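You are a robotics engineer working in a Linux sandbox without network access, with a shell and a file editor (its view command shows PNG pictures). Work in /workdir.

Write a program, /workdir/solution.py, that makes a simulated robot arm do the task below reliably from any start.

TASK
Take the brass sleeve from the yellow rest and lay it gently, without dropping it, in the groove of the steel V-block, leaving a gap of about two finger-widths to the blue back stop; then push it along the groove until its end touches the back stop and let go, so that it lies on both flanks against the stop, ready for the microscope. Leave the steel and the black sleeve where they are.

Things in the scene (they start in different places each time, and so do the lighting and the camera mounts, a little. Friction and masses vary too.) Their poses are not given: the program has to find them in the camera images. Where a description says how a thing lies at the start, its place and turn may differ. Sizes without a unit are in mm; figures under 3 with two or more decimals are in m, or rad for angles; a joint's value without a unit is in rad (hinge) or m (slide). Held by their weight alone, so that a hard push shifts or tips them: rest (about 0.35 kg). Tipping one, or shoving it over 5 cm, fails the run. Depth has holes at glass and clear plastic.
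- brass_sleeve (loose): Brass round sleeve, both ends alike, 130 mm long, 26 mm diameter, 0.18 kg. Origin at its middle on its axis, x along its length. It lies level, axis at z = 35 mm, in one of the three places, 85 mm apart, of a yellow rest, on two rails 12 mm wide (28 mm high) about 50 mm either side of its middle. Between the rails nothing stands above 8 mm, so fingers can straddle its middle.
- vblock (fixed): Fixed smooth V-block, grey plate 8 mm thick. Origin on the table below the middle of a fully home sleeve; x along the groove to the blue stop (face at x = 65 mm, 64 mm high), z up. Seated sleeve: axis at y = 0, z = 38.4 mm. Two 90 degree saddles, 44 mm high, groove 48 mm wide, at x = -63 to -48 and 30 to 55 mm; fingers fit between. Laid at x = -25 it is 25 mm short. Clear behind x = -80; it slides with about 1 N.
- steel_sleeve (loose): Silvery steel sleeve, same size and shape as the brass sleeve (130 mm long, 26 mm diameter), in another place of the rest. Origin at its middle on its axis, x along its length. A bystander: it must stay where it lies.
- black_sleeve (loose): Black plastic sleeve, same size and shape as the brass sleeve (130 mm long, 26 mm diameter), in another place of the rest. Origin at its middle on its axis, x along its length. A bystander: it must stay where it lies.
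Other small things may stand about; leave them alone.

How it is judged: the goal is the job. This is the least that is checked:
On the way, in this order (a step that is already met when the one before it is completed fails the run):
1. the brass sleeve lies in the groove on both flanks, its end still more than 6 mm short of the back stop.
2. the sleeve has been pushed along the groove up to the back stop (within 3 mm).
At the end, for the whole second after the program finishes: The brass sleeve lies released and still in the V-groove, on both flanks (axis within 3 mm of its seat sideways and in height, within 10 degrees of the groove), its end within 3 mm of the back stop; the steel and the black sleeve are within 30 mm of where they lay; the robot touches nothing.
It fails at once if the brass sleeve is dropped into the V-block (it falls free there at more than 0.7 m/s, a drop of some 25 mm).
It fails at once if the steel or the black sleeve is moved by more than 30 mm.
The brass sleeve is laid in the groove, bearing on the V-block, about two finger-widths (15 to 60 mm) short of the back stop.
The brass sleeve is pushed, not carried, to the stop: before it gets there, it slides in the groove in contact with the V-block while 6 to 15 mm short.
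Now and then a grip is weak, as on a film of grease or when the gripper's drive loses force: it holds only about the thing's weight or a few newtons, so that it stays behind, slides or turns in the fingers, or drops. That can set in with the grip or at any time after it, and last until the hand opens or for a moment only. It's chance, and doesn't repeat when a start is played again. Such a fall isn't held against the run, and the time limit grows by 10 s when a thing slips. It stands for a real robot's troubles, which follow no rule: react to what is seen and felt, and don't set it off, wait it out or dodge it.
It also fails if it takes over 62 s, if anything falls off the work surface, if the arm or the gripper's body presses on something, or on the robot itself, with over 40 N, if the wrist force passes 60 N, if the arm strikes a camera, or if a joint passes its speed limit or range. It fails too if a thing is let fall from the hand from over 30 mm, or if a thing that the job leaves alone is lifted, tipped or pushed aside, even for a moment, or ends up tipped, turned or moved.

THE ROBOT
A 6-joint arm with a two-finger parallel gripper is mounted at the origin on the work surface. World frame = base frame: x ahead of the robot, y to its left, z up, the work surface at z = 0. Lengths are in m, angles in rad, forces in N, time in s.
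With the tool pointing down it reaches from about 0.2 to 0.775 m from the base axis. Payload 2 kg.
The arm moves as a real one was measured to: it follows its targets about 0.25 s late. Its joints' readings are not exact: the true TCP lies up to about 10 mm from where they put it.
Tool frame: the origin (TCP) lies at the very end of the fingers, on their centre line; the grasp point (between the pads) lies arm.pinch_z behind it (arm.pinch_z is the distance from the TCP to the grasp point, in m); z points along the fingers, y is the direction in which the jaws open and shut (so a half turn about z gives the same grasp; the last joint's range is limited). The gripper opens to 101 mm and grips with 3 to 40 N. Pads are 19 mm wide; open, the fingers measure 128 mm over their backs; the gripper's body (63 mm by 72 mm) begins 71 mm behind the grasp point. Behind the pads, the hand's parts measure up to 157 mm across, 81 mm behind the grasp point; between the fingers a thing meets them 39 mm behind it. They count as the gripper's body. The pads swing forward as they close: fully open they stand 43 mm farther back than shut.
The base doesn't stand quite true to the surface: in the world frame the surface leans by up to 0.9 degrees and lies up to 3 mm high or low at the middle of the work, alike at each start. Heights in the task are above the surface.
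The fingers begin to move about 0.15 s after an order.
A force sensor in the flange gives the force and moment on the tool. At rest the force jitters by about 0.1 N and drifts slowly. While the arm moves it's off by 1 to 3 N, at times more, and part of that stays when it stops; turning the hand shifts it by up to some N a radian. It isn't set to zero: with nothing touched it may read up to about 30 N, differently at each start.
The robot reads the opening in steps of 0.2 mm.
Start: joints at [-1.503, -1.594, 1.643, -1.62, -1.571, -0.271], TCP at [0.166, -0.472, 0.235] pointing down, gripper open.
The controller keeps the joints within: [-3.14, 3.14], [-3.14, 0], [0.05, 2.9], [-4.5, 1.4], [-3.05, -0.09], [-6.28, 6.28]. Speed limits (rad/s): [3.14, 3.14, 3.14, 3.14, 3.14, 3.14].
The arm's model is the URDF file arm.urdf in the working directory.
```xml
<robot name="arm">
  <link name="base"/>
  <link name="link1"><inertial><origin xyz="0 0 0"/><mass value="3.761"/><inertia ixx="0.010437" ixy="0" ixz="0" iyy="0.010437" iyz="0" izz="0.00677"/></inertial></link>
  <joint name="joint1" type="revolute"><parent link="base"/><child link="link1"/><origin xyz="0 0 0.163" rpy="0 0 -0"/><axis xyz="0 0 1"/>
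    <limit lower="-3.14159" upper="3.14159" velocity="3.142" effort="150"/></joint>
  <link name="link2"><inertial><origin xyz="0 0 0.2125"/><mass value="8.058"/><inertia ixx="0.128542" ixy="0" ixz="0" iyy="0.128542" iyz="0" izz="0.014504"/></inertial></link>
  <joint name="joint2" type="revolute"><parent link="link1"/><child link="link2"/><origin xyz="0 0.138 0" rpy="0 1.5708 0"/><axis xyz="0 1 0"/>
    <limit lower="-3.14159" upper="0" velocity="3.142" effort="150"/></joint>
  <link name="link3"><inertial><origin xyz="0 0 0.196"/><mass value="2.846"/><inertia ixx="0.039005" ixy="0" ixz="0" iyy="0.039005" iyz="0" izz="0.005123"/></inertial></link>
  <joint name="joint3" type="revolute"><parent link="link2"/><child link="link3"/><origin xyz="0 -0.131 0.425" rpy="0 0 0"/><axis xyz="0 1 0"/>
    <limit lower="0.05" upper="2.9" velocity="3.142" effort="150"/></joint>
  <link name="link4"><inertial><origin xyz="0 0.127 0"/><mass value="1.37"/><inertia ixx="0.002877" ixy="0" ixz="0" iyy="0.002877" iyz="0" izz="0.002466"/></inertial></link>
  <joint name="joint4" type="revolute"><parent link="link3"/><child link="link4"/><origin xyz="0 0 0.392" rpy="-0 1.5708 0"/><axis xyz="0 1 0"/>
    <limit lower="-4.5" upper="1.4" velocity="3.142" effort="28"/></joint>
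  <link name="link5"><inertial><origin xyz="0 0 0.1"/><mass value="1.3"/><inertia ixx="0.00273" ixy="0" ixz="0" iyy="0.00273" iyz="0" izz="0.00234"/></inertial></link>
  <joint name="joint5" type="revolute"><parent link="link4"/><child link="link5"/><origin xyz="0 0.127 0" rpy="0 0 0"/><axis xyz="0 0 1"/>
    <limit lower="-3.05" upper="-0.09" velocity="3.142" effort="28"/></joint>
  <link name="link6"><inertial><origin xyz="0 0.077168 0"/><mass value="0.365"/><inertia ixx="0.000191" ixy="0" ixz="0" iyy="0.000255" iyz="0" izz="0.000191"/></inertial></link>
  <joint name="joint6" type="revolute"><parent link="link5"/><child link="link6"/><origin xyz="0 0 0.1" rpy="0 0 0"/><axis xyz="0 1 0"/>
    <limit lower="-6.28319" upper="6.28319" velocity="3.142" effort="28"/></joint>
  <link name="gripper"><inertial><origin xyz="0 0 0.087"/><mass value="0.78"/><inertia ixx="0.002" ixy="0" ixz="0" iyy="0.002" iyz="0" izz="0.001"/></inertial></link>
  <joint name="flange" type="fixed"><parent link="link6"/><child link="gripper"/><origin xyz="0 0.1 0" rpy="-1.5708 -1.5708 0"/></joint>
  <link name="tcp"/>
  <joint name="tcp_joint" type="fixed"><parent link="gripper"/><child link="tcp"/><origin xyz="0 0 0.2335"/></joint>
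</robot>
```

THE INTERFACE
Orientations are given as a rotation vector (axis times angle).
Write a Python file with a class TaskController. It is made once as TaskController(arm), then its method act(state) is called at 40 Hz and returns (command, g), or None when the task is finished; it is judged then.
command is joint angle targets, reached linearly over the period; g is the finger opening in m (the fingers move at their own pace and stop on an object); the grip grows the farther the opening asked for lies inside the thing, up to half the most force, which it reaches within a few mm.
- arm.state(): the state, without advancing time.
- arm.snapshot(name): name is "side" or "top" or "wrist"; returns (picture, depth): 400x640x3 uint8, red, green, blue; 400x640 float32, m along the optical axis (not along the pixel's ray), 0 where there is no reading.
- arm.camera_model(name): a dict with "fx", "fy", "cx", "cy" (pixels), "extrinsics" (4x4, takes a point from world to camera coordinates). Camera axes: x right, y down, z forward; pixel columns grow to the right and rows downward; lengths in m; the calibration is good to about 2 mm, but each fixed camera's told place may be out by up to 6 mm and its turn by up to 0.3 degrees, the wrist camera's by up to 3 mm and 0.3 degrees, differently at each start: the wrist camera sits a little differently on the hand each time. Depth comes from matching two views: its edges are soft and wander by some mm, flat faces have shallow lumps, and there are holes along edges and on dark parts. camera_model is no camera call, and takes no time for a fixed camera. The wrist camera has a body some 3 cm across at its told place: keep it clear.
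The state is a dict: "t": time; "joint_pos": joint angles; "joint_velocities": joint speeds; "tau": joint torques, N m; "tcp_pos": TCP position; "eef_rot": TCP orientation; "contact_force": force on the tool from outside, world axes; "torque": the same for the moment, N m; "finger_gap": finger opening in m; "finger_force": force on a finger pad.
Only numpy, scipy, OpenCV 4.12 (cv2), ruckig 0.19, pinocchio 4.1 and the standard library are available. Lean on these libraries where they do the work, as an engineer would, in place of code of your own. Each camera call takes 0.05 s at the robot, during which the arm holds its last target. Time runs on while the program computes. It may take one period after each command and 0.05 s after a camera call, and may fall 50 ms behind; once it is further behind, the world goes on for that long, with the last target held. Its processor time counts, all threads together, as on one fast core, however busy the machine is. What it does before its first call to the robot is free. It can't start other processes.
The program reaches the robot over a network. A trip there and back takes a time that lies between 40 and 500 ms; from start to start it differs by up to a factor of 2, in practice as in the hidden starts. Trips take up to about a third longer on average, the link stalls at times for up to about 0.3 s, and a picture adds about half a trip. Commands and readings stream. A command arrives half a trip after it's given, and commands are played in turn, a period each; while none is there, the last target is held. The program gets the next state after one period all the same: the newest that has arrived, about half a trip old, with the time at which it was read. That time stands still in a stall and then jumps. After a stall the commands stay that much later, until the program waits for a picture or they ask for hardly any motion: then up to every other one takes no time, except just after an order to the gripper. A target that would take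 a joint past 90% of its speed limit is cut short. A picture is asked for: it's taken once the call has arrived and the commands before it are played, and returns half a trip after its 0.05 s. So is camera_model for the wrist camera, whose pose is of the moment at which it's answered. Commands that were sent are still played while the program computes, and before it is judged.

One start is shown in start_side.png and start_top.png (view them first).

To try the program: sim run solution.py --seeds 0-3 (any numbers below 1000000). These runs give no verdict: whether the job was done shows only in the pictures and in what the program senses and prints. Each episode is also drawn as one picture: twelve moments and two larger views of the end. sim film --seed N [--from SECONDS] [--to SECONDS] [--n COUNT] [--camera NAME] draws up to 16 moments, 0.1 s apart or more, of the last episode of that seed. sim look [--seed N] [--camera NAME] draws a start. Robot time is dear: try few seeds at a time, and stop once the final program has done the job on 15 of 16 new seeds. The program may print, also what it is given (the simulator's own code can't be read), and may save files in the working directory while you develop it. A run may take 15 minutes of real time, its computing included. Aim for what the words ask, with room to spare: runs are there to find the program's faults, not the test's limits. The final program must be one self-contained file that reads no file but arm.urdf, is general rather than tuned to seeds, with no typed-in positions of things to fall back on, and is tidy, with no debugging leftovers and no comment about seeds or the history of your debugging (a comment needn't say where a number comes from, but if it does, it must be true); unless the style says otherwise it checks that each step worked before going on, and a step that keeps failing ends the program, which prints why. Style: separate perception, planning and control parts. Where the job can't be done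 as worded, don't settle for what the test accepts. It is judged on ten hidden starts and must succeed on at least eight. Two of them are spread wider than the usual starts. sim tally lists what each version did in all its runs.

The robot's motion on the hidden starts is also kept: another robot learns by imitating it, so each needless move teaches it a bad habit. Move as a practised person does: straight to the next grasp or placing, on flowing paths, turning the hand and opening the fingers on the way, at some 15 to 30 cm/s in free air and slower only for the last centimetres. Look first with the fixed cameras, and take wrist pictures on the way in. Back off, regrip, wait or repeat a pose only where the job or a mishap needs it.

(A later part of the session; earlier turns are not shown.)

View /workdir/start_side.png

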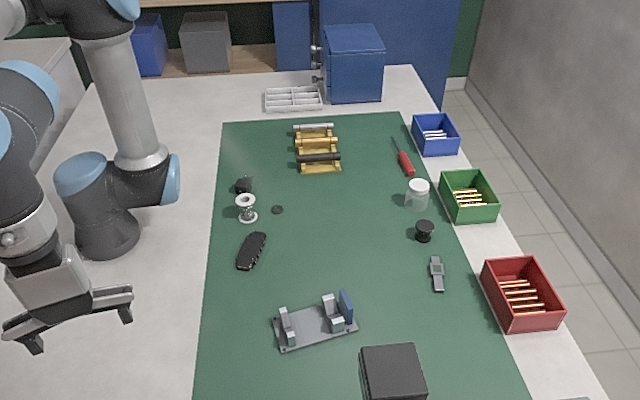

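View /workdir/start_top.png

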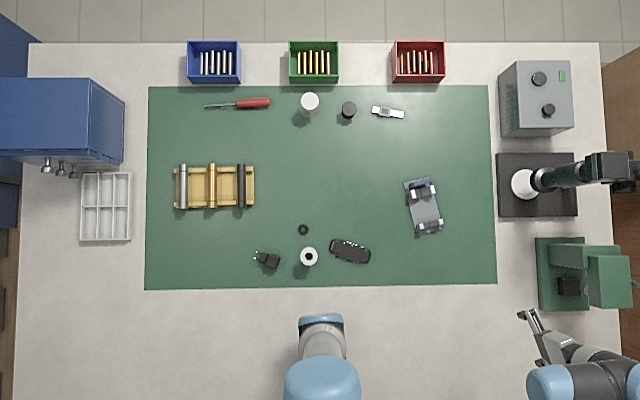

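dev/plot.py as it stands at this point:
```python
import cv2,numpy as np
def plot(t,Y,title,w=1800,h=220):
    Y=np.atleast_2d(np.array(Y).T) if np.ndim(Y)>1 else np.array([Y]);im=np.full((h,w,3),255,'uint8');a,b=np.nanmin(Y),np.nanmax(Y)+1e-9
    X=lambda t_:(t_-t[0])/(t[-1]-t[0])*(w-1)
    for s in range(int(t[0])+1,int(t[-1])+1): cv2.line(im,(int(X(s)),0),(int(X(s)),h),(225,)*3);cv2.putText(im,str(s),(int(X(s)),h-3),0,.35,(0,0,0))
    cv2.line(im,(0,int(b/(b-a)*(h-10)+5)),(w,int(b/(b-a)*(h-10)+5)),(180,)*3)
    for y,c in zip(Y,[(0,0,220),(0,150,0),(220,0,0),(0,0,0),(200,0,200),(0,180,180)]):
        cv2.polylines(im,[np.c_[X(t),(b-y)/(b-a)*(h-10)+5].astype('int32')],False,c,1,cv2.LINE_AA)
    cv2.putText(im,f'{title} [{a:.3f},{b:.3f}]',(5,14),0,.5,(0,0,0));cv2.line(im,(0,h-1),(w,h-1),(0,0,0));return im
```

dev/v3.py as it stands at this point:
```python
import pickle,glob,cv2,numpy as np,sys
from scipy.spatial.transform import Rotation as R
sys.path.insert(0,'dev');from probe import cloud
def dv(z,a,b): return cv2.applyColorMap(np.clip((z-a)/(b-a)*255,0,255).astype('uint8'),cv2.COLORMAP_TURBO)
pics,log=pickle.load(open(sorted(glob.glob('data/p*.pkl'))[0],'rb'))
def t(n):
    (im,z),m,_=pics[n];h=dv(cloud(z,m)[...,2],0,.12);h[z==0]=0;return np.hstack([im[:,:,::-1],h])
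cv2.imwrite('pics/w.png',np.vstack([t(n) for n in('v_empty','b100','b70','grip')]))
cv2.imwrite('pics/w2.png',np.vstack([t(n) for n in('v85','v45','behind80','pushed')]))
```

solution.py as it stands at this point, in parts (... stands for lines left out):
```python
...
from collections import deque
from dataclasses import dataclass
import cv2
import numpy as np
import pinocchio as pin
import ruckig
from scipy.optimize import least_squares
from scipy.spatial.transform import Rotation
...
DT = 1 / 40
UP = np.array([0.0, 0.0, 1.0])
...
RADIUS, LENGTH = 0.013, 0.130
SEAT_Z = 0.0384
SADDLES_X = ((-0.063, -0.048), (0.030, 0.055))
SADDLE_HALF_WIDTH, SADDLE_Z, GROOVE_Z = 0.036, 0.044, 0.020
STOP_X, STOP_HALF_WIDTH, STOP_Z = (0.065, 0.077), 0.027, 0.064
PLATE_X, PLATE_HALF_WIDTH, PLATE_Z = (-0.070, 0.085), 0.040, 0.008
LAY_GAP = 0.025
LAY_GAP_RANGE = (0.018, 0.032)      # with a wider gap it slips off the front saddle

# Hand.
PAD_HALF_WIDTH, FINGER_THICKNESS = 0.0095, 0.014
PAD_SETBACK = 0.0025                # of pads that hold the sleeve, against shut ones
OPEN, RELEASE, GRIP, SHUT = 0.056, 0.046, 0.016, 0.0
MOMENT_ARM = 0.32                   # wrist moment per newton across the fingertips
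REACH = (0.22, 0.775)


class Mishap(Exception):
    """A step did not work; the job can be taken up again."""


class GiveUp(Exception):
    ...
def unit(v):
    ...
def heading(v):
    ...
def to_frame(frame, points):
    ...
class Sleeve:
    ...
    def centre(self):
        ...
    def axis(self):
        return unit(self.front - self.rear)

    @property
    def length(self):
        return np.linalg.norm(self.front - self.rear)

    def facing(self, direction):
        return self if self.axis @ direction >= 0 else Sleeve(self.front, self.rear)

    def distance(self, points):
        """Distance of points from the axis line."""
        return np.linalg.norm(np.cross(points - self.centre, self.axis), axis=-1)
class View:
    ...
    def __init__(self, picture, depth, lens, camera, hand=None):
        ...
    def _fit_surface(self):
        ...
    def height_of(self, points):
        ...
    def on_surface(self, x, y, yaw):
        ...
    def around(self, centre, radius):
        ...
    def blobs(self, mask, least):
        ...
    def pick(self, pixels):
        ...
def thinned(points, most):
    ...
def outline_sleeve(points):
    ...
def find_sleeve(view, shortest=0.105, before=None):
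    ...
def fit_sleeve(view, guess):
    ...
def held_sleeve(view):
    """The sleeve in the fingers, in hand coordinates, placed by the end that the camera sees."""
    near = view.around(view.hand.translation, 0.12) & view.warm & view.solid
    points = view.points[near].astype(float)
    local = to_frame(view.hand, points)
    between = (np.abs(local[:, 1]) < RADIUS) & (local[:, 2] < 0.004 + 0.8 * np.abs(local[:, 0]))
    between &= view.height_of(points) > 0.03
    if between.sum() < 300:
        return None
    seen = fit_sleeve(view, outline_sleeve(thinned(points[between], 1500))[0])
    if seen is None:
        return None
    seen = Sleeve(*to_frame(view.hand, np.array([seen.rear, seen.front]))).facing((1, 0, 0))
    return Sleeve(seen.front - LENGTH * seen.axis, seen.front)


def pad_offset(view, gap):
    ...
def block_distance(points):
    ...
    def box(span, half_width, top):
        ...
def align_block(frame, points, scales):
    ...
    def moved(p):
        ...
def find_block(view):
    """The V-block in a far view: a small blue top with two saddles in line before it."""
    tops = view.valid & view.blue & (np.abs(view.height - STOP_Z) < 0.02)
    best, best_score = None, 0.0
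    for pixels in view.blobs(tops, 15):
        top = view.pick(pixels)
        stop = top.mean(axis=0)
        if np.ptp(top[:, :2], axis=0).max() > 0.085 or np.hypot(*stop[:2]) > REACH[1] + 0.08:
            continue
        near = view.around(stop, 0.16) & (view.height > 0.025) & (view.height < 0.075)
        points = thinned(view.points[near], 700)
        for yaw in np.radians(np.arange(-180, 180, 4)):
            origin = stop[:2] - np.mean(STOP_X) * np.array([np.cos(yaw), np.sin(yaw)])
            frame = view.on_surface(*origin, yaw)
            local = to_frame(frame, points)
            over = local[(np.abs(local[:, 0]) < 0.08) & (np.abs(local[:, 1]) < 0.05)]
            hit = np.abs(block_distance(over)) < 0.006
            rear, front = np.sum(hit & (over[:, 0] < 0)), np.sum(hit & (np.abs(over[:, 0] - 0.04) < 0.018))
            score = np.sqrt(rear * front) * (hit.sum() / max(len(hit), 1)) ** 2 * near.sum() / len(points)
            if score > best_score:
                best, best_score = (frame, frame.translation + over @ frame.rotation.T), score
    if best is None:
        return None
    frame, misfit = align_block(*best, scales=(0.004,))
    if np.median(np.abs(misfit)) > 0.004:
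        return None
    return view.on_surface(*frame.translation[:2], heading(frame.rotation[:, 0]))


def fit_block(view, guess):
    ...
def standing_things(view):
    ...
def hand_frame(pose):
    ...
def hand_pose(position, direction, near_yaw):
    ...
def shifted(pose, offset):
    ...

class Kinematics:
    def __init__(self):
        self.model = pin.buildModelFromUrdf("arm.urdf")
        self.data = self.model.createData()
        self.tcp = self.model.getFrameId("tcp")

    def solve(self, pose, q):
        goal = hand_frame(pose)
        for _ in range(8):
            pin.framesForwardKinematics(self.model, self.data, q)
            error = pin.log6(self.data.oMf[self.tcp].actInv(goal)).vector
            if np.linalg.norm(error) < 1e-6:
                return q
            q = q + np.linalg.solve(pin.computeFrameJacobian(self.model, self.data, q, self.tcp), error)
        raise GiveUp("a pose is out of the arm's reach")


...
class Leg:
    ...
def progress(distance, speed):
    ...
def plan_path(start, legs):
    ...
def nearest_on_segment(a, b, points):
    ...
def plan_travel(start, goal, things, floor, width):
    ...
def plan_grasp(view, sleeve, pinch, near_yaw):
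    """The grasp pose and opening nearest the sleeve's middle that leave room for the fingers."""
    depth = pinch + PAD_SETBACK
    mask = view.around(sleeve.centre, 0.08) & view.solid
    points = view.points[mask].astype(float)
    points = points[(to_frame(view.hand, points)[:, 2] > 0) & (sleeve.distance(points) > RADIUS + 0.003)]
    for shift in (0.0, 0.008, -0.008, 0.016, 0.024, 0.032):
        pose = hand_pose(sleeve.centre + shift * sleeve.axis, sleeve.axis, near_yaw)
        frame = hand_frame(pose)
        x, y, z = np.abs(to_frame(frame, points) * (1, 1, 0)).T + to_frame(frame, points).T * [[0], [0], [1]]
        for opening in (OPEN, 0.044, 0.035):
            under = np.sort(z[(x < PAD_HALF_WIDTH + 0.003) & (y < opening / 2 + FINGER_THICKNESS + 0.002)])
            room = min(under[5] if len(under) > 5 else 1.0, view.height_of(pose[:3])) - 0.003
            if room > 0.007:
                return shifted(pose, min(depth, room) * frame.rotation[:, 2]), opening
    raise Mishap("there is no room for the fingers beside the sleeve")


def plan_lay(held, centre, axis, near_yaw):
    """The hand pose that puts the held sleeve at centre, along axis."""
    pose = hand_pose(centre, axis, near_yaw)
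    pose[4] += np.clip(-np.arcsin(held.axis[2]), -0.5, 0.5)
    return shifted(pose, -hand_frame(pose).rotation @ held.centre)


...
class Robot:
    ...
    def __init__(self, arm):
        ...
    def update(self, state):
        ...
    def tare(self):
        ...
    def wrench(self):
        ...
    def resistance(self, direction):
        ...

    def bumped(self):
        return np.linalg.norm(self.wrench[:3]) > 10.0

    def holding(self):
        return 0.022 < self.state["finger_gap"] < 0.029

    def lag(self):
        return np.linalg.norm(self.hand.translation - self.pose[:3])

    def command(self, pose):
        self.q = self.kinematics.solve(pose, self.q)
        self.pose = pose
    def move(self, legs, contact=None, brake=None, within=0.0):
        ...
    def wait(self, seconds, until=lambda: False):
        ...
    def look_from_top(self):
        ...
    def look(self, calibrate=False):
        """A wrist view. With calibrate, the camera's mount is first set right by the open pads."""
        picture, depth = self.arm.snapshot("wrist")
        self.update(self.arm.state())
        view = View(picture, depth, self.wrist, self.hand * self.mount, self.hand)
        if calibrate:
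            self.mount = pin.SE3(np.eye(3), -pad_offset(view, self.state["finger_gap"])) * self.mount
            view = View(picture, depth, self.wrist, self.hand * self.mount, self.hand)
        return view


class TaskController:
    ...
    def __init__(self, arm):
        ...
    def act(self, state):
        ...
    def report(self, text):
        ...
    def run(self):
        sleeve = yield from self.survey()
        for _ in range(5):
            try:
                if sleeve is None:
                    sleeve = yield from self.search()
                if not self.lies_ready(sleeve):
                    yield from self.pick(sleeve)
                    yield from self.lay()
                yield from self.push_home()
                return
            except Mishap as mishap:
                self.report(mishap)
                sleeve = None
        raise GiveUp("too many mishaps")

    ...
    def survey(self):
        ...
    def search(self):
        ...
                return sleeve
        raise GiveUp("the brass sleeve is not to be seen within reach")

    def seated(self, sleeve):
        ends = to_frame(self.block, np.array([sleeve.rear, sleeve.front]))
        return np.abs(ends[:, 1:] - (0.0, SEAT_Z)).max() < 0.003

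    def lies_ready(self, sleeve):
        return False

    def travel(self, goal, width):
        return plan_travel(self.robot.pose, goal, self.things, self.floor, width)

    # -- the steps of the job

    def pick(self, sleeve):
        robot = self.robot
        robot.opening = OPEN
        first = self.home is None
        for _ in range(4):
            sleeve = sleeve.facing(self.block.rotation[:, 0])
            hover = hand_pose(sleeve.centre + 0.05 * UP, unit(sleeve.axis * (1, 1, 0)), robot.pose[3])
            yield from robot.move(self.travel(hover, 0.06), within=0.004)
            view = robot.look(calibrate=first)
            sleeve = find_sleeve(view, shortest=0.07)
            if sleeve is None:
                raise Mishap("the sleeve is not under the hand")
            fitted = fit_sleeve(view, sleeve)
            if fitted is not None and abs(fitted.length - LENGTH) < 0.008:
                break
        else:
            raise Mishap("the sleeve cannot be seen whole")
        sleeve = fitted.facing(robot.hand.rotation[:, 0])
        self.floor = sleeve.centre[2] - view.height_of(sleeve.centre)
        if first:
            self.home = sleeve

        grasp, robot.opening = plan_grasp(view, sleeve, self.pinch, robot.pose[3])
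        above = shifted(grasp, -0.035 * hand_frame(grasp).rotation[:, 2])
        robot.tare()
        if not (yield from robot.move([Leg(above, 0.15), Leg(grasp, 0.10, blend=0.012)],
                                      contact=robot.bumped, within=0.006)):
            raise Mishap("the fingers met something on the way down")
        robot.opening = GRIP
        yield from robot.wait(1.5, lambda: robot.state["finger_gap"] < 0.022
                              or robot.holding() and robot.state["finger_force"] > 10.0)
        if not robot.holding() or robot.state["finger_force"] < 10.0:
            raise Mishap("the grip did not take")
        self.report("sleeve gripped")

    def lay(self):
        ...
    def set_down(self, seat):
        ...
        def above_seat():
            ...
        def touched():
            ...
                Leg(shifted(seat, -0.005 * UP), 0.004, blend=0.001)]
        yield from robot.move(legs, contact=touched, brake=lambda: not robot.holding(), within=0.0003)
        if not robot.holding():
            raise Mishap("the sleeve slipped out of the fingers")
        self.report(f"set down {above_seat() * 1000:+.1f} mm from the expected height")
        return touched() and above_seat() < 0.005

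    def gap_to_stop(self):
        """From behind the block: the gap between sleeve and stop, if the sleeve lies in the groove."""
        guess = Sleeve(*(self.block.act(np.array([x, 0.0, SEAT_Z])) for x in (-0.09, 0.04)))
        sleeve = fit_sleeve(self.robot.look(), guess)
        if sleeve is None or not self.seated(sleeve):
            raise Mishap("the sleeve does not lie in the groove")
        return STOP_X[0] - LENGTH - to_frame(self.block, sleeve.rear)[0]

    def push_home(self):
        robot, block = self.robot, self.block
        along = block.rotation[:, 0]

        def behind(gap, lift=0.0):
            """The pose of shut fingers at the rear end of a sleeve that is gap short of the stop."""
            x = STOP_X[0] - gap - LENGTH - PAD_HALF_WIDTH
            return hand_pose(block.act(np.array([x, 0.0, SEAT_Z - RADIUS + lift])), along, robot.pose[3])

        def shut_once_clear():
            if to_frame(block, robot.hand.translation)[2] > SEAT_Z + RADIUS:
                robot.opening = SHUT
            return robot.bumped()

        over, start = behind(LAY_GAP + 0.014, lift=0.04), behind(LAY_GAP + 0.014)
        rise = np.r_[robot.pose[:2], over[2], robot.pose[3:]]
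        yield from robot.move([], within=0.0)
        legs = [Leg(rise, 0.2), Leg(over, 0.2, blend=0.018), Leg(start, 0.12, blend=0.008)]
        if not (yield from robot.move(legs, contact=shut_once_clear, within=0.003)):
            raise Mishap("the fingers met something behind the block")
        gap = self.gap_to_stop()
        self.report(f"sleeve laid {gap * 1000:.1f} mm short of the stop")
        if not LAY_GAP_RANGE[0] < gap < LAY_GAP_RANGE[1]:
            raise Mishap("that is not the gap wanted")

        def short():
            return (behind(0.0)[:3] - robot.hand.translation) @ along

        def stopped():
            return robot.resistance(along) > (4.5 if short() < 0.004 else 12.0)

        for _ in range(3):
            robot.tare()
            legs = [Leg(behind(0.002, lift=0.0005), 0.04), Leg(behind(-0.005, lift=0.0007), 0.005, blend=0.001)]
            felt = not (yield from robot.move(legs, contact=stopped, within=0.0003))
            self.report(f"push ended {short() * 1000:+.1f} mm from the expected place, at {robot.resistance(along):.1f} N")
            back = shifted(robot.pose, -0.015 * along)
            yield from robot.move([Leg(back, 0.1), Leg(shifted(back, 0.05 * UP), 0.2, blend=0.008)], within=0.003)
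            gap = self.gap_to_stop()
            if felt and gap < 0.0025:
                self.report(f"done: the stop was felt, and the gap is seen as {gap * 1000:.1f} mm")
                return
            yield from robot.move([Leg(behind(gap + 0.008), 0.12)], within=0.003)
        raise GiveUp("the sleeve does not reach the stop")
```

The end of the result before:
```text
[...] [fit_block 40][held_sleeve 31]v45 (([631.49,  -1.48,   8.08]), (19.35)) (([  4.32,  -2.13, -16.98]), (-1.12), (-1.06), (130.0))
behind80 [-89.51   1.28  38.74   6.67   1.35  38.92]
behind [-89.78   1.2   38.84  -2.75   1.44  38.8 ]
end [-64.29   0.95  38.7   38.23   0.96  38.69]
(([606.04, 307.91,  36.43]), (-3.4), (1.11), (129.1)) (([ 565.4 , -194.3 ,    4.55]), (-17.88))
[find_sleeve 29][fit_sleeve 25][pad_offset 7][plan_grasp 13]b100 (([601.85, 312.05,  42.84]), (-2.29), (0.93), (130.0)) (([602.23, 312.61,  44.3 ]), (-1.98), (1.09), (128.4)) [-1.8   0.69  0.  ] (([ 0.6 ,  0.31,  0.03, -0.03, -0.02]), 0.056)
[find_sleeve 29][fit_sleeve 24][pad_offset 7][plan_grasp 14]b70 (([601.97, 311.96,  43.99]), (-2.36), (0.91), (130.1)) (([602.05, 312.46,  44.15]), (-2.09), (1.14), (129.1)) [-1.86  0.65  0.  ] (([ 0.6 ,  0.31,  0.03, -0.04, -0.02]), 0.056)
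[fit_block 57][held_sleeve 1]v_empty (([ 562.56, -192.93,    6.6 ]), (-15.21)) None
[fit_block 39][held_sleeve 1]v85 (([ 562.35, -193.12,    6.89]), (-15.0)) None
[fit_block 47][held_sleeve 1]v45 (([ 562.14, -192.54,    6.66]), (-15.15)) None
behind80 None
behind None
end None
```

```bash
cd /workdir; python3 - <<'E'
s=open('solution.py').read()
def rep(a,b):
    global s
    assert s.count(a)==1,a
    s=s.replace(a,b)
rep('''        x, y, z = np.abs(to_frame(frame, points) * (1, 1, 0)).T + to_frame(frame, points).T * [[0], [0], [1]]
''','''        x, y, z = to_frame(frame, points).T
''')
rep('''            under = np.sort(z[(x < PAD_HALF_WIDTH + 0.003) & (y < opening / 2 + FINGER_THICKNESS + 0.002)])
''','''            swept = (np.abs(x) < PAD_HALF_WIDTH + 0.003) & (np.abs(y) < opening / 2 + FINGER_THICKNESS + 0.002)
            under = np.sort(z[swept])
''')
rep('''                if not self.lies_ready(sleeve):
                    yield from self.pick(sleeve)
                    yield from self.lay()
''','''                yield from self.pick(sleeve)
                yield from self.lay()
''')
rep('''    def lies_ready(self, sleeve):
        return False

''','')
rep("        yield from robot.move([], within=0.0)\n","")
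rep('''    pose[4] += np.clip''','''    pose[3] += heading(held.axis)
    pose[4] += np.clip''')
a=s.index("        points = thinned(view.points[near], 700)");b=s.index("    if best is None:\n        return None\n    frame, misfit")
s=s[:a]+'''        points = thinned(view.points[near], 400)
        yaws = np.radians(np.arange(-180, 180, 5))
        turned = ((points[:, :2] - stop[:2]) @ (1, 1j)) * np.exp(-1j * yaws[:, None]) + np.mean(STOP_X)
        x, y = turned.real, turned.imag
        over = (np.abs(x) < 0.08) & (np.abs(y) < 0.05)
        local = np.stack(np.broadcast_arrays(x, y, view.height_of(points)), axis=-1)
        hit = over & (np.abs(block_distance(local)) < 0.006)
        rear, front = np.sum(hit & (x < 0), axis=1), np.sum(hit & (x > 0) & (x < STOP_X[0] - 0.006), axis=1)
        scores = np.sqrt(rear * front) * (hit.sum(axis=1) / (over.sum(axis=1) + 1)) ** 2 * near.sum() / len(points)
        i = np.argmax(scores)
        if scores[i] > best_score:
            origin = stop[:2] - np.mean(STOP_X) * np.array([np.cos(yaws[i]), np.sin(yaws[i])])
            best, best_score = (view.on_surface(*origin, yaws[i]), points[over[i]]), scores[i]
'''+s[b:]
open('solution.py','w').write(s)
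E
OMP_NUM_THREADS=1 python3 dev/off.py | sed 's/np.float64//g;s/array//g' | head -10
cat > dev/hook.py <<'E'

import pickle as _pk, time as _tm
class _Arm:
    def __init__(s,a): s.a=a; s.pinch_z=a.pinch_z; s.pics=[]; s.state=a.state; s.camera_model=a.camera_model
    def snapshot(s,n):
        r=s.a.snapshot(n); s.pics.append((n,r,s.a.state())); return r
_TC=TaskController
class TaskController(_TC):
    def __init__(s,arm):
        s._a=_Arm(arm); super().__init__(s._a); s._log=[]; s._x={}
    def act(s,st):
        r=super().act(st)
        if r is not None: r=_inject(s,st,r)
        s._log.append((st,s.robot.pose.copy(),s.robot.opening))
        if r is None:
            n='data/r%d.pkl'%(_tm.time()*1000); print(n)
            _pk.dump(dict(log=s._log,pics=s._a.pics,top=s.robot.top,wrist=s.robot.wrist,mount=s.robot.mount.homogeneous,block=s.block.homogeneous if s.block is not None else None),open(n,'wb'))
        return r
def _inject(s,st,r): return r
E
cat > dev/go.sh <<'E'
#!/bin/bash
cd /workdir; cat solution.py dev/hook.py $2 > dev/wrapped.py; sim run dev/wrapped.py --seeds $1
E
chmod +x dev/go.sh
cat > dev/lg.py <<'E'
import pickle,glob,cv2,numpy as np,sys
sys.path.insert(0,'dev');from plot import plot
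ims=[]
for f in sys.argv[1:]:
    d=pickle.load(open(f,'rb'));log=d['log']
    g=lambda k:np.array([l[0][k] for l in log]);t=g('t');c=np.array([l[1] for l in log]);F=g('contact_force');M=g('torque');p=g('tcp_pos')
    v=np.linalg.norm(p[2:]-p[:-2],axis=1)/np.maximum(t[2:]-t[:-2],.02)
    ims+=[plot(t,F-F[len(F)//3],'F',h=170),plot(t,(M-M[len(F)//3])/.32,'M',h=120),plot(t,np.c_[g('finger_gap')*1000,g('finger_force'),p[:,2]*1000].clip(0,130),'gap ff z',h=170),plot(t,np.r_[0,v,0],'speed',h=120)]
cv2.imwrite('pics/w.png',np.vstack(ims))
E
dev/go.sh 1-3
```

```text
[mk 33][find_sleeve 19][find_block 43](([466.25, 149.44,  33.08]), (16.16), (0.59), (129.2)) (([623.67,   2.5 ,   2.69]), (18.23))
[mk 22][find_sleeve 16][find_block 33](([577.52,  70.67,  30.83]), (11.12), (-0.63), (128.4)) (([ 621.99, -247.29,   -0.39]), (-19.06))
[mk 13][find_sleeve 14][find_block 30](([419.73, 269.76,  32.43]), (-13.63), (-0.17), (127.4)) (([ 550.03, -167.63,    1.91]), (-8.66))
[mk 9][find_sleeve 16][find_block 35](([586.08, 212.93,  35.99]), (4.09), (1.03), (127.2)) (([ 626.39, -126.09,    6.51]), (-18.2))
[mk 9][find_sleeve 16][find_block 33](([606.04, 307.91,  36.43]), (-3.4), (1.11), (129.1)) (([ 565.38, -194.36,    4.55]), (-17.81))
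[mk 12][find_sleeve 16][find_block 34](([621.53, 117.63,  38.76]), (-17.61), (0.14), (123.7)) (([ 518.73, -152.6 ,    9.65]), (2.85))
[mk 9][find_sleeve 18][find_block 32](([540.31, 273.06,  33.83]), (12.94), (1.45), (127.2)) (([ 590.42, -185.39,    4.59]), (-5.09))
[mk 9][find_sleeve 14][find_block 29](([576.81, 163.63,  26.96]), (-3.09), (0.59), (128.7)) (([491.05, -37.98,  -4.04]), (-10.79))
[mk 8][find_sleeve 14][find_block 26](([540.5 , 219.28,  27.42]), (-24.6), (1.7), (130.4)) (([ 556.17, -118.2 ,   -3.35]), (9.56))
[mk 8][find_sleeve 18][find_block 31](([578.66, 226.36,  34.02]), (6.06), (-1.03), (128.9)) (([ 531.42, -287.91,    2.91]), (11.72))
seed 1: ran (15.53 s)
  peaks (forces smoothed over 0.04 s; joint_speed as a share of its limit): {'wrist_N': 11.02, 'joint_speed': 0.23}
  printed:
      5.8 s  sleeve gripped
      9.2 s  set down +0.4 mm from the expected height
     11.4 s  sleeve laid 24.4 mm short of the stop
     13.0 s  push ended +1.2 mm from the expected place, at 5.3 N
     14.2 s  done: the stop was felt, and the gap is seen as -0.1 mm
    data/r1799216040386.pkl
seed 2: ran (17.25 s)
  peaks (forces smoothed over 0.04 s; joint_speed as a share of its limit): {'wrist_N': 10.09, 'joint_speed': 0.23}
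  printed:
      6.4 s  sleeve gripped
     10.8 s  set down +1.0 mm from the expected height
     13.0 s  sleeve laid 24.3 mm short of the stop
     14.7 s  push ended +0.3 mm from the expected place, at 5.2 N
     15.9 s  done: the stop was felt, and the gap is seen as -1.5 mm
    data/r1799216047307.pkl
seed 3: ran (15.89 s)
  peaks (forces smoothed over 0.04 s; joint_speed as a share of its limit): {'wrist_N': 13.19, 'joint_speed': 0.24}
  printed:
      5.5 s  sleeve gripped
      9.3 s  set down +0.6 mm from the expected height
     11.6 s  sleeve laid 24.7 mm short of the stop
     13.3 s  push ended +0.2 mm from the expected place, at 5.1 N
     14.6 s  done: the stop was felt, and the gap is seen as -1.0 mm
    data/r1799216043341.pkl
seed 1 drawn, picture: /workdir/pics/film_15_1.png
seed 2 drawn, picture: /workdir/pics/film_15_2.png
seed 3 drawn, picture: /workdir/pics/film_15_3.png
3 run
```

```bash
cd /workdir; python3 dev/lg.py data/r*.pkl
```

View /workdir/pics/w.png

View /workdir/pics/film_15_2.png

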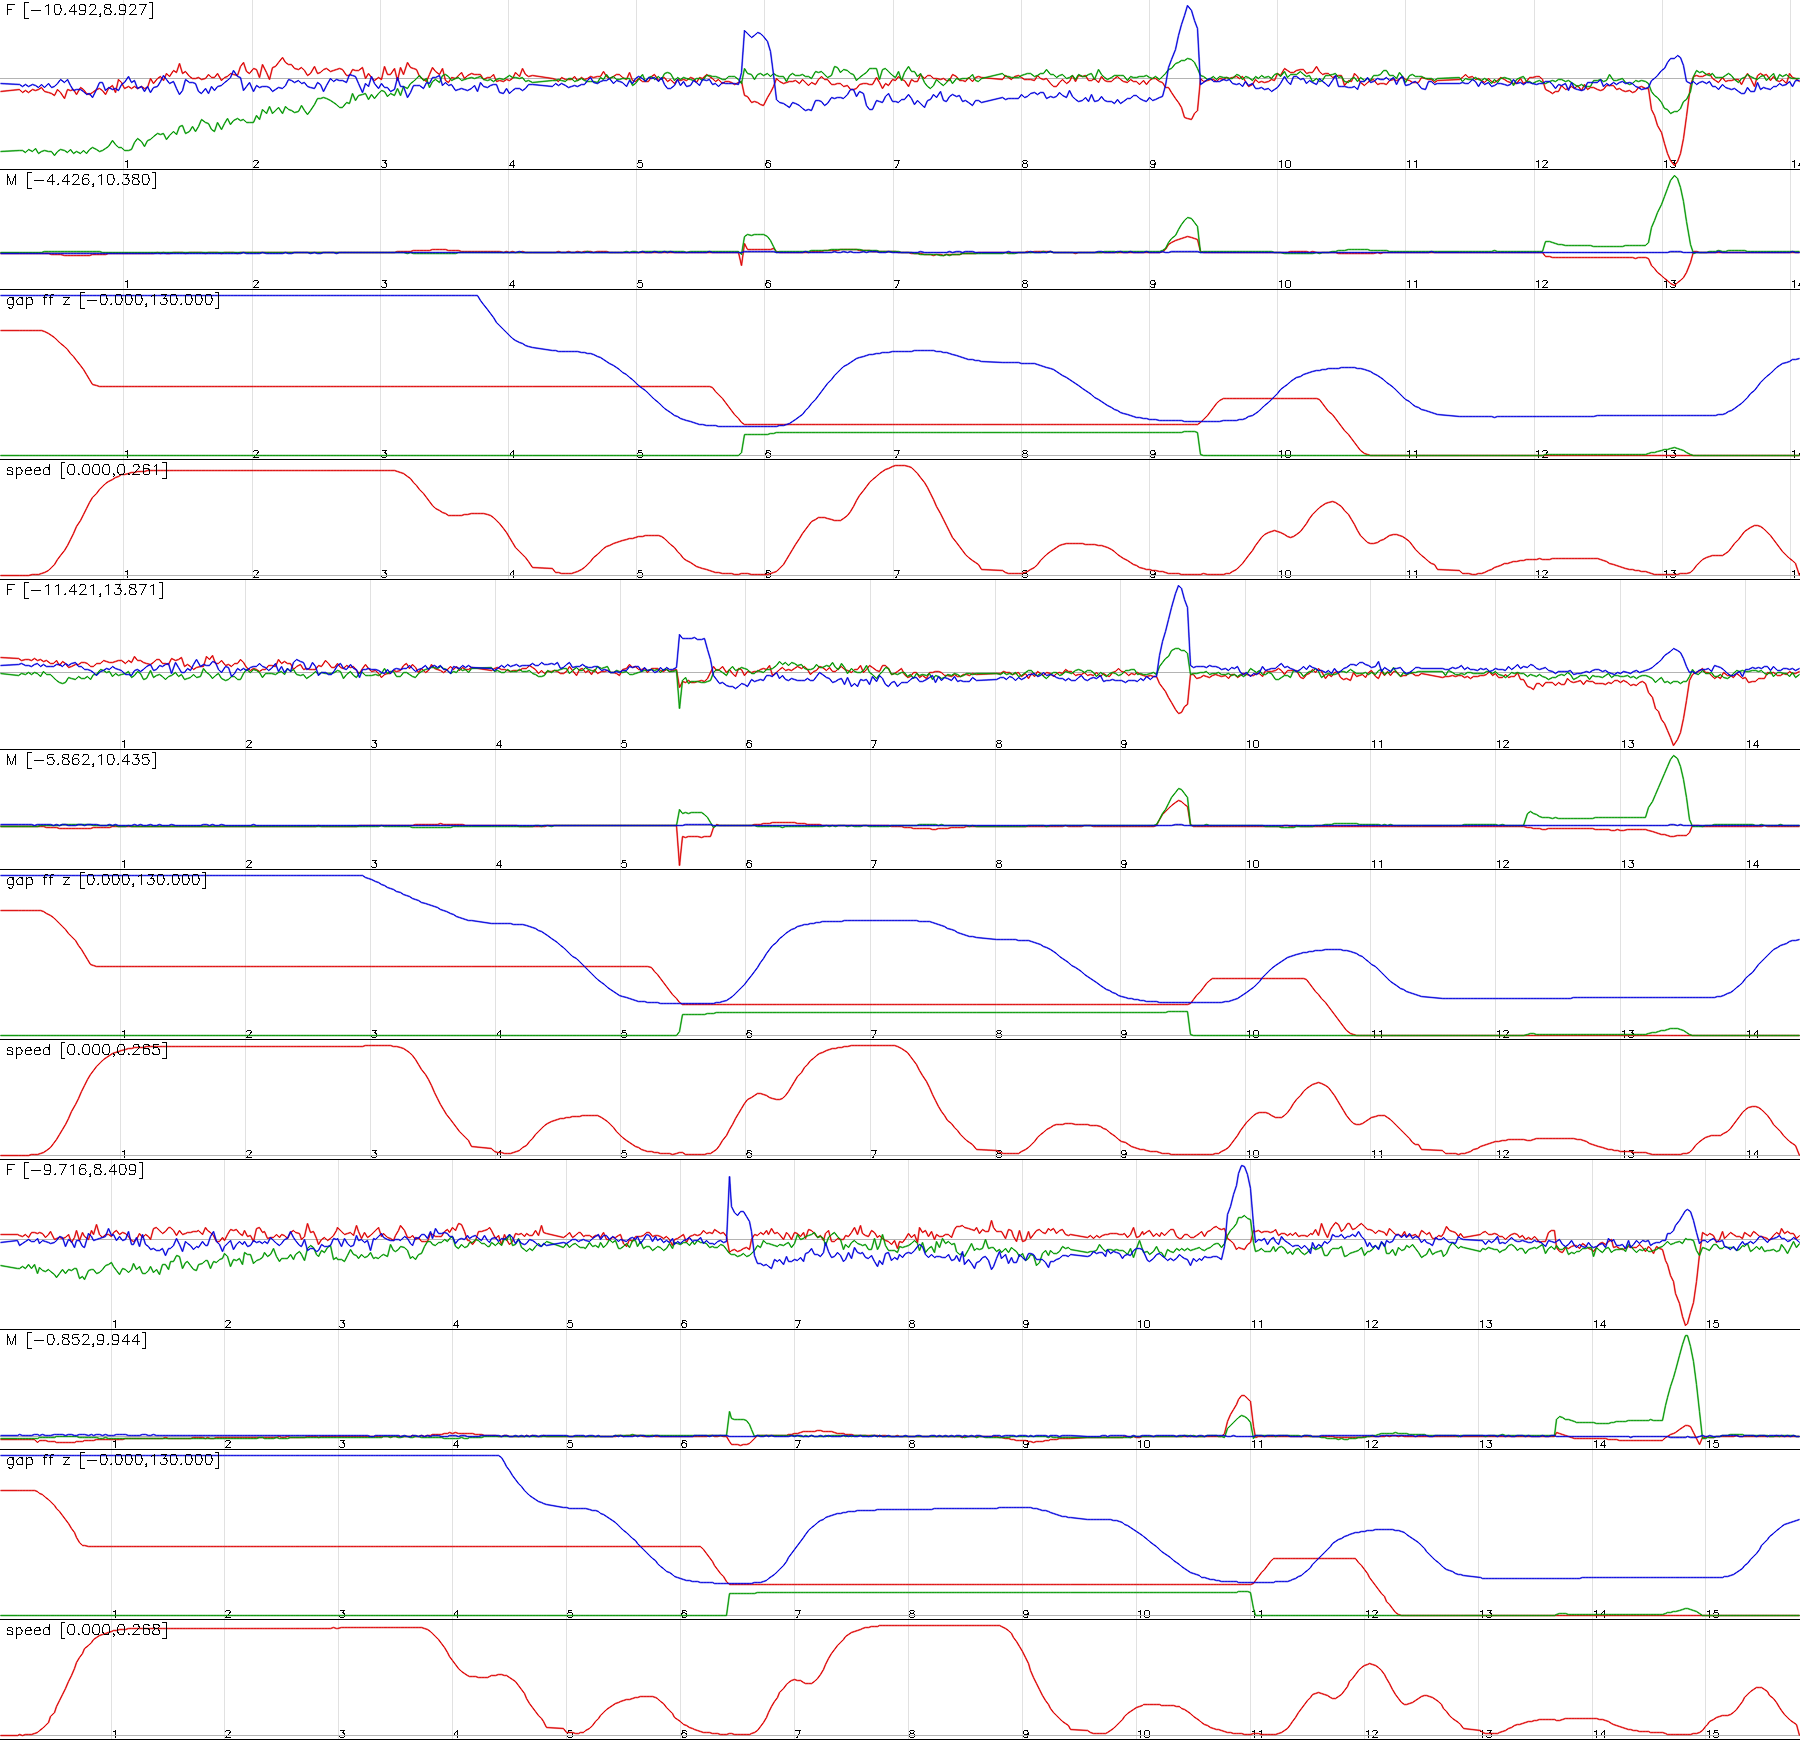

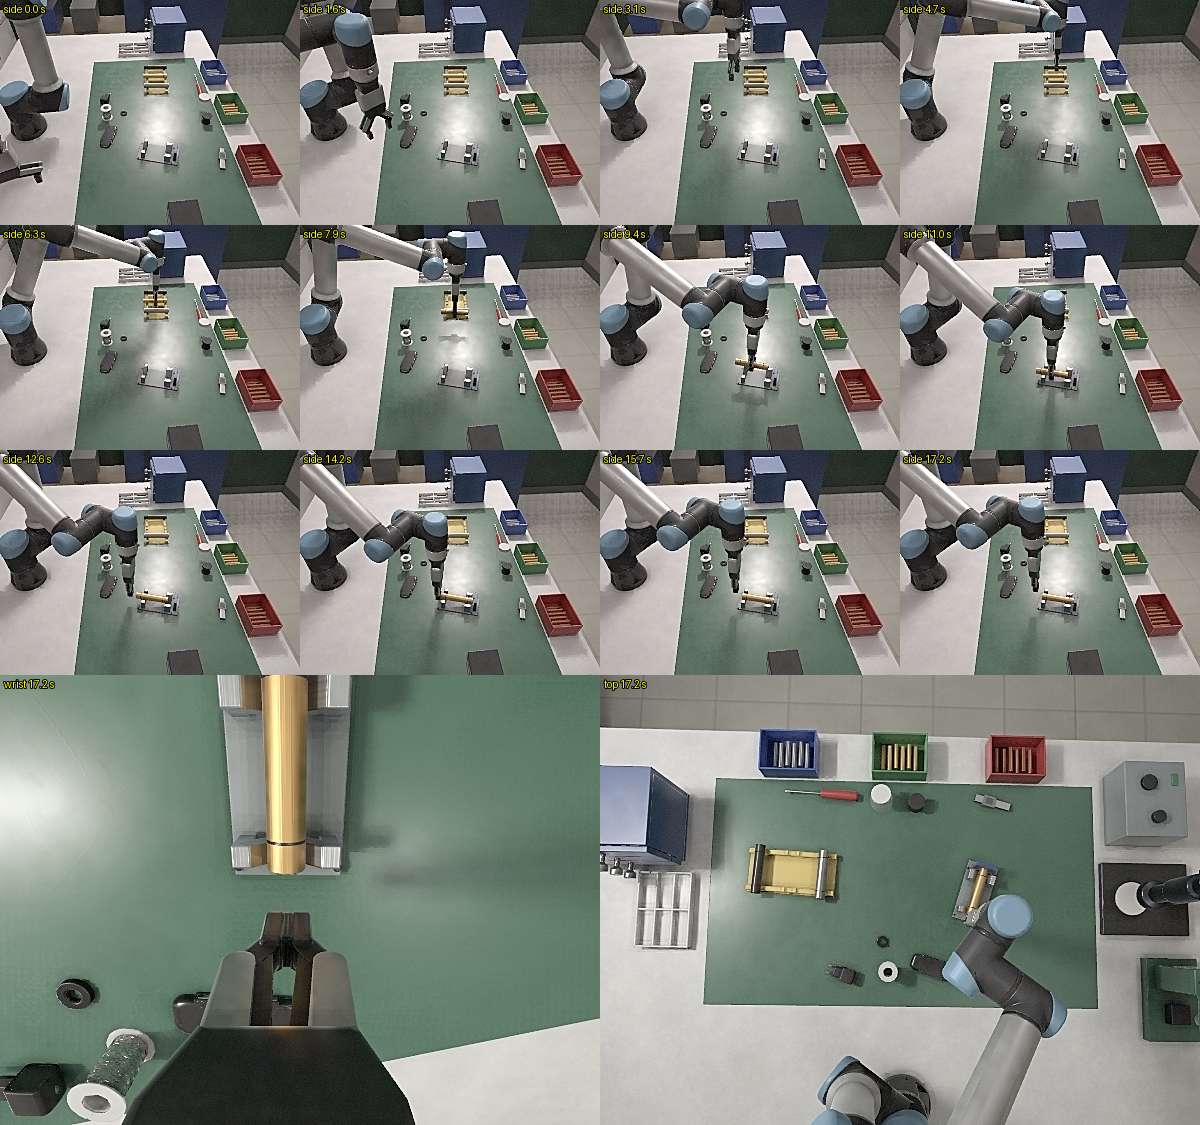

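```bash
cd /workdir; python3 - <<'E'
s=open('solution.py').read()
def rep(a,b):
    global s
    assert s.count(a)==1,a
    s=s.replace(a,b)
rep('''    def solve(self, pose, q):
        goal = hand_frame(pose)
        for _ in range(8):
            pin.framesForwardKinematics(self.model, self.data, q)
            error = pin.log6(self.data.oMf[self.tcp].actInv(goal)).vector
''','''    def forward(self, q):
        pin.framesForwardKinematics(self.model, self.data, q)
        return self.data.oMf[self.tcp].copy()

    def solve(self, pose, q):
        goal = hand_frame(pose)
        for _ in range(8):
            error = pin.log6(self.forward(q).actInv(goal)).vector
''')
rep('''        view = View(picture, depth, self.wrist, self.hand * self.mount, self.hand)
        if calibrate:
            self.mount = pin.SE3(np.eye(3), -pad_offset(view, self.state["finger_gap"])) * self.mount
            view = View(picture, depth, self.wrist, self.hand * self.mount, self.hand)
''','''        hand = self.kinematics.forward(self.state["joint_pos"] - PICTURE_AGE * self.state["joint_velocities"])
        view = View(picture, depth, self.wrist, hand * self.mount, hand)
        if calibrate:
            self.mount = pin.SE3(np.eye(3), -pad_offset(view, self.state["finger_gap"])) * self.mount
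            view = View(picture, depth, self.wrist, hand * self.mount, hand)
''')
rep('''REACH = (0.22, 0.775)
''','''FIRM_GRIP = 10.0                    # least pad force of a sound grip
PICTURE_AGE = 0.05                  # of a picture, against the state read just after it
REACH = (0.22, 0.775)
''')
rep('''    def facing(self''','''    def moved(self, frame):
        return Sleeve(frame.act(self.rear), frame.act(self.front))

    def facing(self''')
rep("seen = Sleeve(*to_frame(view.hand, np.array([seen.rear, seen.front]))).facing((1, 0, 0))","seen = seen.moved(view.hand.inverse()).facing((1, 0, 0))")
rep('''    def lag(self):''','''    def gripping_firmly(self):
        return self.holding() and self.state["finger_force"] > FIRM_GRIP

    def lag(self):''')
rep('''    pose[4] += np.clip(-np.arcsin(held.axis[2]), -0.5, 0.5)
    return shifted(pose, -hand_frame(pose).rotation @ held.centre)
''','''    pose[4] += np.clip(-np.arcsin(held.axis[2]), -MOST_TILT, MOST_TILT)
    return shifted(pose, -hand_frame(pose).rotation @ held.centre)


def plan_seat(held, block, near_yaw):
    """The hand pose that lays the sleeve in the groove; None if the hand would not fit there."""
    if abs(np.arcsin(held.axis[2])) > MOST_TILT:
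        return None
    room = PAD_HALF_WIDTH + 0.002
    for gap in (LAY_GAP, LAY_GAP - 0.002, LAY_GAP - 0.005):
        pose = plan_lay(held, block.act(np.array([-gap, 0.0, SEAT_Z])), block.rotation[:, 0], near_yaw)
        pads = to_frame(block, np.array([hand_frame(pose).act(-back * UP) for back in (0.0, 0.025)]))[:, 0]
        if SADDLES_X[0][1] + room < pads.min() and pads.max() < SADDLES_X[1][0] - room:
            return pose
    return None
''')
rep('''FIRM_GRIP =''','''MOST_TILT = 0.55                    # of the hand, to level a sleeve that has turned in it
FIRM_GRIP =''')
rep('''                yield from self.pick(sleeve)
                yield from self.lay()
''','''                sleeve, view = yield from self.approach(sleeve)
                yield from self.grip(sleeve, view)
                yield from self.carry()
                yield from self.lay()
''')
a=s.index("    def pick(self, sleeve):");b=s.index("    def gap_to_stop")
s=s[:a]+'''    def approach(self, sleeve):
        """Bring the open hand over the sleeve; return its exact place and the view of it."""
        robot = self.robot
        robot.opening = OPEN
        first, last = self.home is None, None
        for _ in range(10):
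            if not REACH[0] < np.hypot(*sleeve.centre[:2]) < REACH[1]:
                raise GiveUp("the brass sleeve is out of reach")
            axis = unit(sleeve.facing(self.block.rotation[:, 0]).axis * (1, 1, 0))
            hover = hand_pose(sleeve.centre + 0.05 * UP, axis, robot.pose[3])
            if np.any(np.abs(hover - robot.pose) > (0.012, 0.012, 0.02, 0.15, 0.1)):
                yield from robot.move(self.travel(hover, 0.06), within=0.004)
            view = robot.look(calibrate=first)
            sleeve = find_sleeve(view, shortest=0.06)
            if sleeve is None:
                raise Mishap("the sleeve is not under the hand")
            fitted = fit_sleeve(view, sleeve)
            if fitted is not None and abs(fitted.length - LENGTH) < 0.008:
                sleeve = fitted.facing(robot.hand.rotation[:, 0])
                if first or last is not None and np.linalg.norm(sleeve.centre - last.centre) < 0.0012:
                    self.home = self.home or sleeve
                    self.floor = sleeve.centre[2] - view.height_of(sleeve.centre)
                    return sleeve, view
                last = sleeve       # after a fall it may still be rolling
            yield from robot.wait(0.2)
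        raise Mishap("the sleeve is not seen whole and at rest")

    def grip(self, sleeve, view):
        robot = self.robot
        grasp, robot.opening = plan_grasp(view, sleeve, self.pinch, robot.pose[3])
        above = shifted(grasp, -0.04 * hand_frame(grasp).rotation[:, 2])
        legs = [Leg(above, 0.15), Leg(grasp, 0.12 if robot.opening == OPEN else 0.04, blend=0.015)]
        robot.tare()
        if not (yield from robot.move(legs, contact=robot.bumped, within=0.008)):
            raise Mishap("the fingers met something on the way down")
        robot.opening = GRIP
        yield from robot.wait(1.2, lambda: robot.gripping_firmly() or robot.state["finger_gap"] < 0.02)
        if not robot.gripping_firmly():
            raise Mishap("the grip did not take")
        self.report("sleeve gripped")

    def carry(self):
        """Carry the sleeve over the block; put it straight back if the grip fades as it is lifted."""
        robot = self.robot
        grasp = robot.pose
        spot = self.block.act(np.array([-LAY_GAP, 0.0, SEAT_Z]))
        hover = hand_pose(spot, unit(self.block.rotation[:, 0] * (1, 1, 0)), grasp[3])
        hover[2] = self.floor + 0.068

        def slipping():
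            just_lifted = np.linalg.norm(robot.pose[:2] - grasp[:2]) < 0.004
            return not (robot.gripping_firmly() if just_lifted else robot.holding())

        if (yield from robot.move(self.travel(hover, 0.08), brake=slipping, within=0.003)):
            return
        if robot.holding():
            legs = [Leg(np.r_[grasp[:2], robot.pose[2], grasp[3:]], 0.15), Leg(shifted(grasp, 0.001 * UP), 0.08, 0.01)]
            if (yield from robot.move(legs, contact=robot.bumped, brake=lambda: not robot.holding(), within=0.001)):
                raise Mishap("the grip went weak, so the sleeve was put back")
        raise Mishap("the sleeve slipped in the fingers")

    def lay(self):
        robot = self.robot
        robot.tare()
        block = None
        for _ in range(4):
            view = robot.look()
            held = held_sleeve(view)
            if not robot.holding():
                raise Mishap("the sleeve slipped out of the fingers")
            if block is None:
                block = fit_block(view, self.block)
            if held is None or block is None:
                yield from robot.move([Leg(shifted(robot.pose, 0.01 * UP))], within=0.003)
                continue
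            self.block = block
            if self.seated(held.moved(view.hand)):
                break
            seat = plan_seat(held, block, robot.pose[3])
            if seat is None:
                yield from self.put_back(held)
                raise Mishap("the sleeve had shifted in the fingers, so it was put back")
            if (yield from self.set_down(seat)):
                break
            yield from robot.wait(0.3)
        else:
            yield from self.put_back(held or Sleeve(*np.outer((-0.5, 0.5), (LENGTH, 0, 0)) - self.pinch * UP))
            raise Mishap("the sleeve could not be laid in the groove, so it was put back")
        robot.opening = RELEASE
        if not (yield from robot.wait(1.5, lambda: robot.state["finger_gap"] > 0.027)):
            raise GiveUp("the fingers do not open")

    def put_back(self, held):
        """Return the held sleeve to its place on the rest, to be gripped afresh."""
        robot = self.robot
        place = plan_lay(held, self.home.centre, self.home.axis, robot.pose[3])
        hanging = LENGTH / 2 * abs(held.axis[2])
        legs = plan_travel(robot.pose, shifted(place, (0.03 + hanging) * UP), self.things, self.floor + hanging, 0.08)
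        if (yield from robot.move(legs, brake=lambda: not robot.holding(), within=0.003)):
            robot.tare()
            yield from self.set_down(place)

    def set_down(self, seat):
        """Lower the held sleeve until it bears; True if that is at the expected height."""
        robot = self.robot

        def above_seat():
            return robot.hand.translation[2] - seat[2]

        def touched():
            return robot.wrench[2] > (2.5 if above_seat() < 0.002 else 8.0)

        above = shifted(seat, 0.028 * UP)
        if robot.pose[2] < above[2] - 0.005:
            yield from robot.move([Leg(np.r_[robot.pose[:2], above[2], robot.pose[3:]], 0.1)], within=0.01)
        legs = [Leg(above, 0.12), Leg(shifted(seat, 0.002 * UP), 0.08, blend=0.01),
                Leg(shifted(seat, -0.004 * UP), 0.004, blend=0.0005)]
        yield from robot.move(legs, contact=touched, brake=lambda: not robot.holding(), within=0.0003)
        if not robot.holding():
            raise Mishap("the sleeve slipped out of the fingers")
        self.report(f"set down {above_seat() * 1000:+.1f} mm from the expected height, at {robot.wrench[2]:.1f} N")
        return touched() and above_seat() < 0.003

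'''+s[b:]
rep("behind(LAY_GAP + 0.014, lift=0.04), behind(LAY_GAP + 0.014)","behind(LAY_GAP + 0.012, lift=0.04), behind(LAY_GAP + 0.012)")
rep("Leg(shifted(back, 0.05 * UP), 0.2, blend=0.008)], within=0.003)","Leg(shifted(back, 0.05 * UP), 0.2, blend=0.008)], within=0.001)")
open('solution.py','w').write(s)
E
dev/go.sh 4-11 | grep -v drawn
```

```text
seed 4: stopped at 12.10 s: the force at the wrist passed 60 N (12.1 s, 0.05 s of it while the program computed)
  peaks (forces smoothed over 0.04 s; joint_speed as a share of its limit): {'wrist_N': 65.12, 'joint_speed': 0.21}
  printed:
      5.9 s  sleeve gripped
     12.0 s  set down +75.7 mm from the expected height, at 8.4 N
     12.0 s  the sleeve had shifted in the fingers, so it was put back
seed 5: ran (16.16 s)
  peaks (forces smoothed over 0.04 s; joint_speed as a share of its limit): {'wrist_N': 10.27, 'joint_speed': 0.27}
  printed:
      5.5 s  sleeve gripped
      9.8 s  set down +0.2 mm from the expected height, at 3.4 N
     11.9 s  sleeve laid 24.3 mm short of the stop
     13.5 s  push ended +0.7 mm from the expected place, at 5.1 N
     14.8 s  done: the stop was felt, and the gap is seen as -0.5 mm
    data/r1799216197469.pkl
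seed 6: ran (17.21 s, 0.05 s of it while the program computed)
  peaks (forces smoothed over 0.04 s; joint_speed as a share of its limit): {'wrist_N': 8.86, 'joint_speed': 0.23}
  printed:
      6.2 s  sleeve gripped
     10.8 s  set down -0.4 mm from the expected height, at 2.8 N
     12.9 s  sleeve laid 23.8 mm short of the stop
     14.6 s  push ended +0.2 mm from the expected place, at 4.6 N
     15.9 s  done: the stop was felt, and the gap is seen as -1.1 mm
    data/r1799216202983.pkl
seed 7: ran (15.9 s)
  peaks (forces smoothed over 0.04 s; joint_speed as a share of its limit): {'wrist_N': 25.69, 'joint_speed': 0.21}
  printed:
      5.6 s  sleeve gripped
      8.9 s  set down +3.5 mm from the expected height, at 9.3 N
     11.5 s  sleeve laid 24.1 mm short of the stop
     13.2 s  push ended -0.0 mm from the expected place, at 4.6 N
     14.6 s  done: the stop was felt, and the gap is seen as -1.2 mm
    data/r1799216199229.pkl
seed 8: ran (16.47 s)
  peaks (forces smoothed over 0.04 s; joint_speed as a share of its limit): {'wrist_N': 11.41, 'joint_speed': 0.3}
  printed:
      5.5 s  sleeve gripped
      9.7 s  set down +0.1 mm from the expected height, at 4.0 N
     12.0 s  sleeve laid 24.5 mm short of the stop
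     13.7 s  push ended +0.2 mm from the expected place, at 5.1 N
     15.1 s  done: the stop was felt, and the gap is seen as -1.0 mm
    data/r1799216238652.pkl
seed 9: ran (52.82 s, 0.09 s of it while the program computed)
  peaks (forces smoothed over 0.04 s; joint_speed as a share of its limit): {'wrist_N': 11.02, 'joint_speed': 0.22}
  printed:
      6.3 s  sleeve gripped
     10.9 s  set down +0.9 mm from the expected height, at 4.3 N
     13.2 s  the sleeve does not lie in the groove
     17.8 s  sleeve gripped
     20.5 s  set down -0.5 mm from the expected height, at 3.7 N
     22.8 s  sleeve laid 38.4 mm short of the stop
     22.8 s  that is not the gap wanted
     27.4 s  sleeve gripped
     30.1 s  set down -0.6 mm from the expected height, at 3.2 N
     32.4 s  sleeve laid 38.2 mm short of the stop
     32.4 s  that is not the gap wanted
     37.0 s  sleeve gripped
     39.7 s  set down -0.3 mm from the expected height, at 2.8 N
     41.9 s  sleeve laid 38.3 mm short of the stop
     41.9 s  that is not the gap wanted
     46.5 s  sleeve gripped
     49.2 s  set down -0.1 mm from the expected height, at 3.0 N
     51.4 s  sleeve laid 38.6 mm short of the stop
     51.4 s  that is not the gap wanted
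     51.4 s  giving up: too many mishaps
    data/r1799216376204.pkl
seed 10: ran (26.59 s)
  peaks (forces smoothed over 0.04 s; joint_speed as a share of its limit): {'wrist_N': 10.38, 'joint_speed': 0.23}
  printed:
      5.9 s  sleeve gripped
     10.8 s  set down +0.2 mm from the expected height, at 3.8 N
     12.9 s  sleeve laid 36.6 mm short of the stop
     12.9 s  that is not the gap wanted
     17.5 s  sleeve gripped
     20.1 s  set down -0.3 mm from the expected height, at 2.6 N
     22.2 s  sleeve laid 25.2 mm short of the stop
     23.9 s  push ended +0.6 mm from the expected place, at 4.8 N
     25.3 s  done: the stop was felt, and the gap is seen as -1.8 mm
    data/r1799216286563.pkl
seed 11: ran (15.7 s)
  peaks (forces smoothed over 0.04 s; joint_speed as a share of its limit): {'wrist_N': 11.37, 'joint_speed': 0.21}
  printed:
      5.0 s  sleeve gripped
      9.1 s  set down -0.1 mm from the expected height, at 3.2 N
     11.3 s  sleeve laid 24.5 mm short of the stop
     13.0 s  push ended +0.4 mm from the expected place, at 5.2 N
     14.4 s  done: the stop was felt, and the gap is seen as -1.3 mm
    data/r1799216264222.pkl
8 run
```

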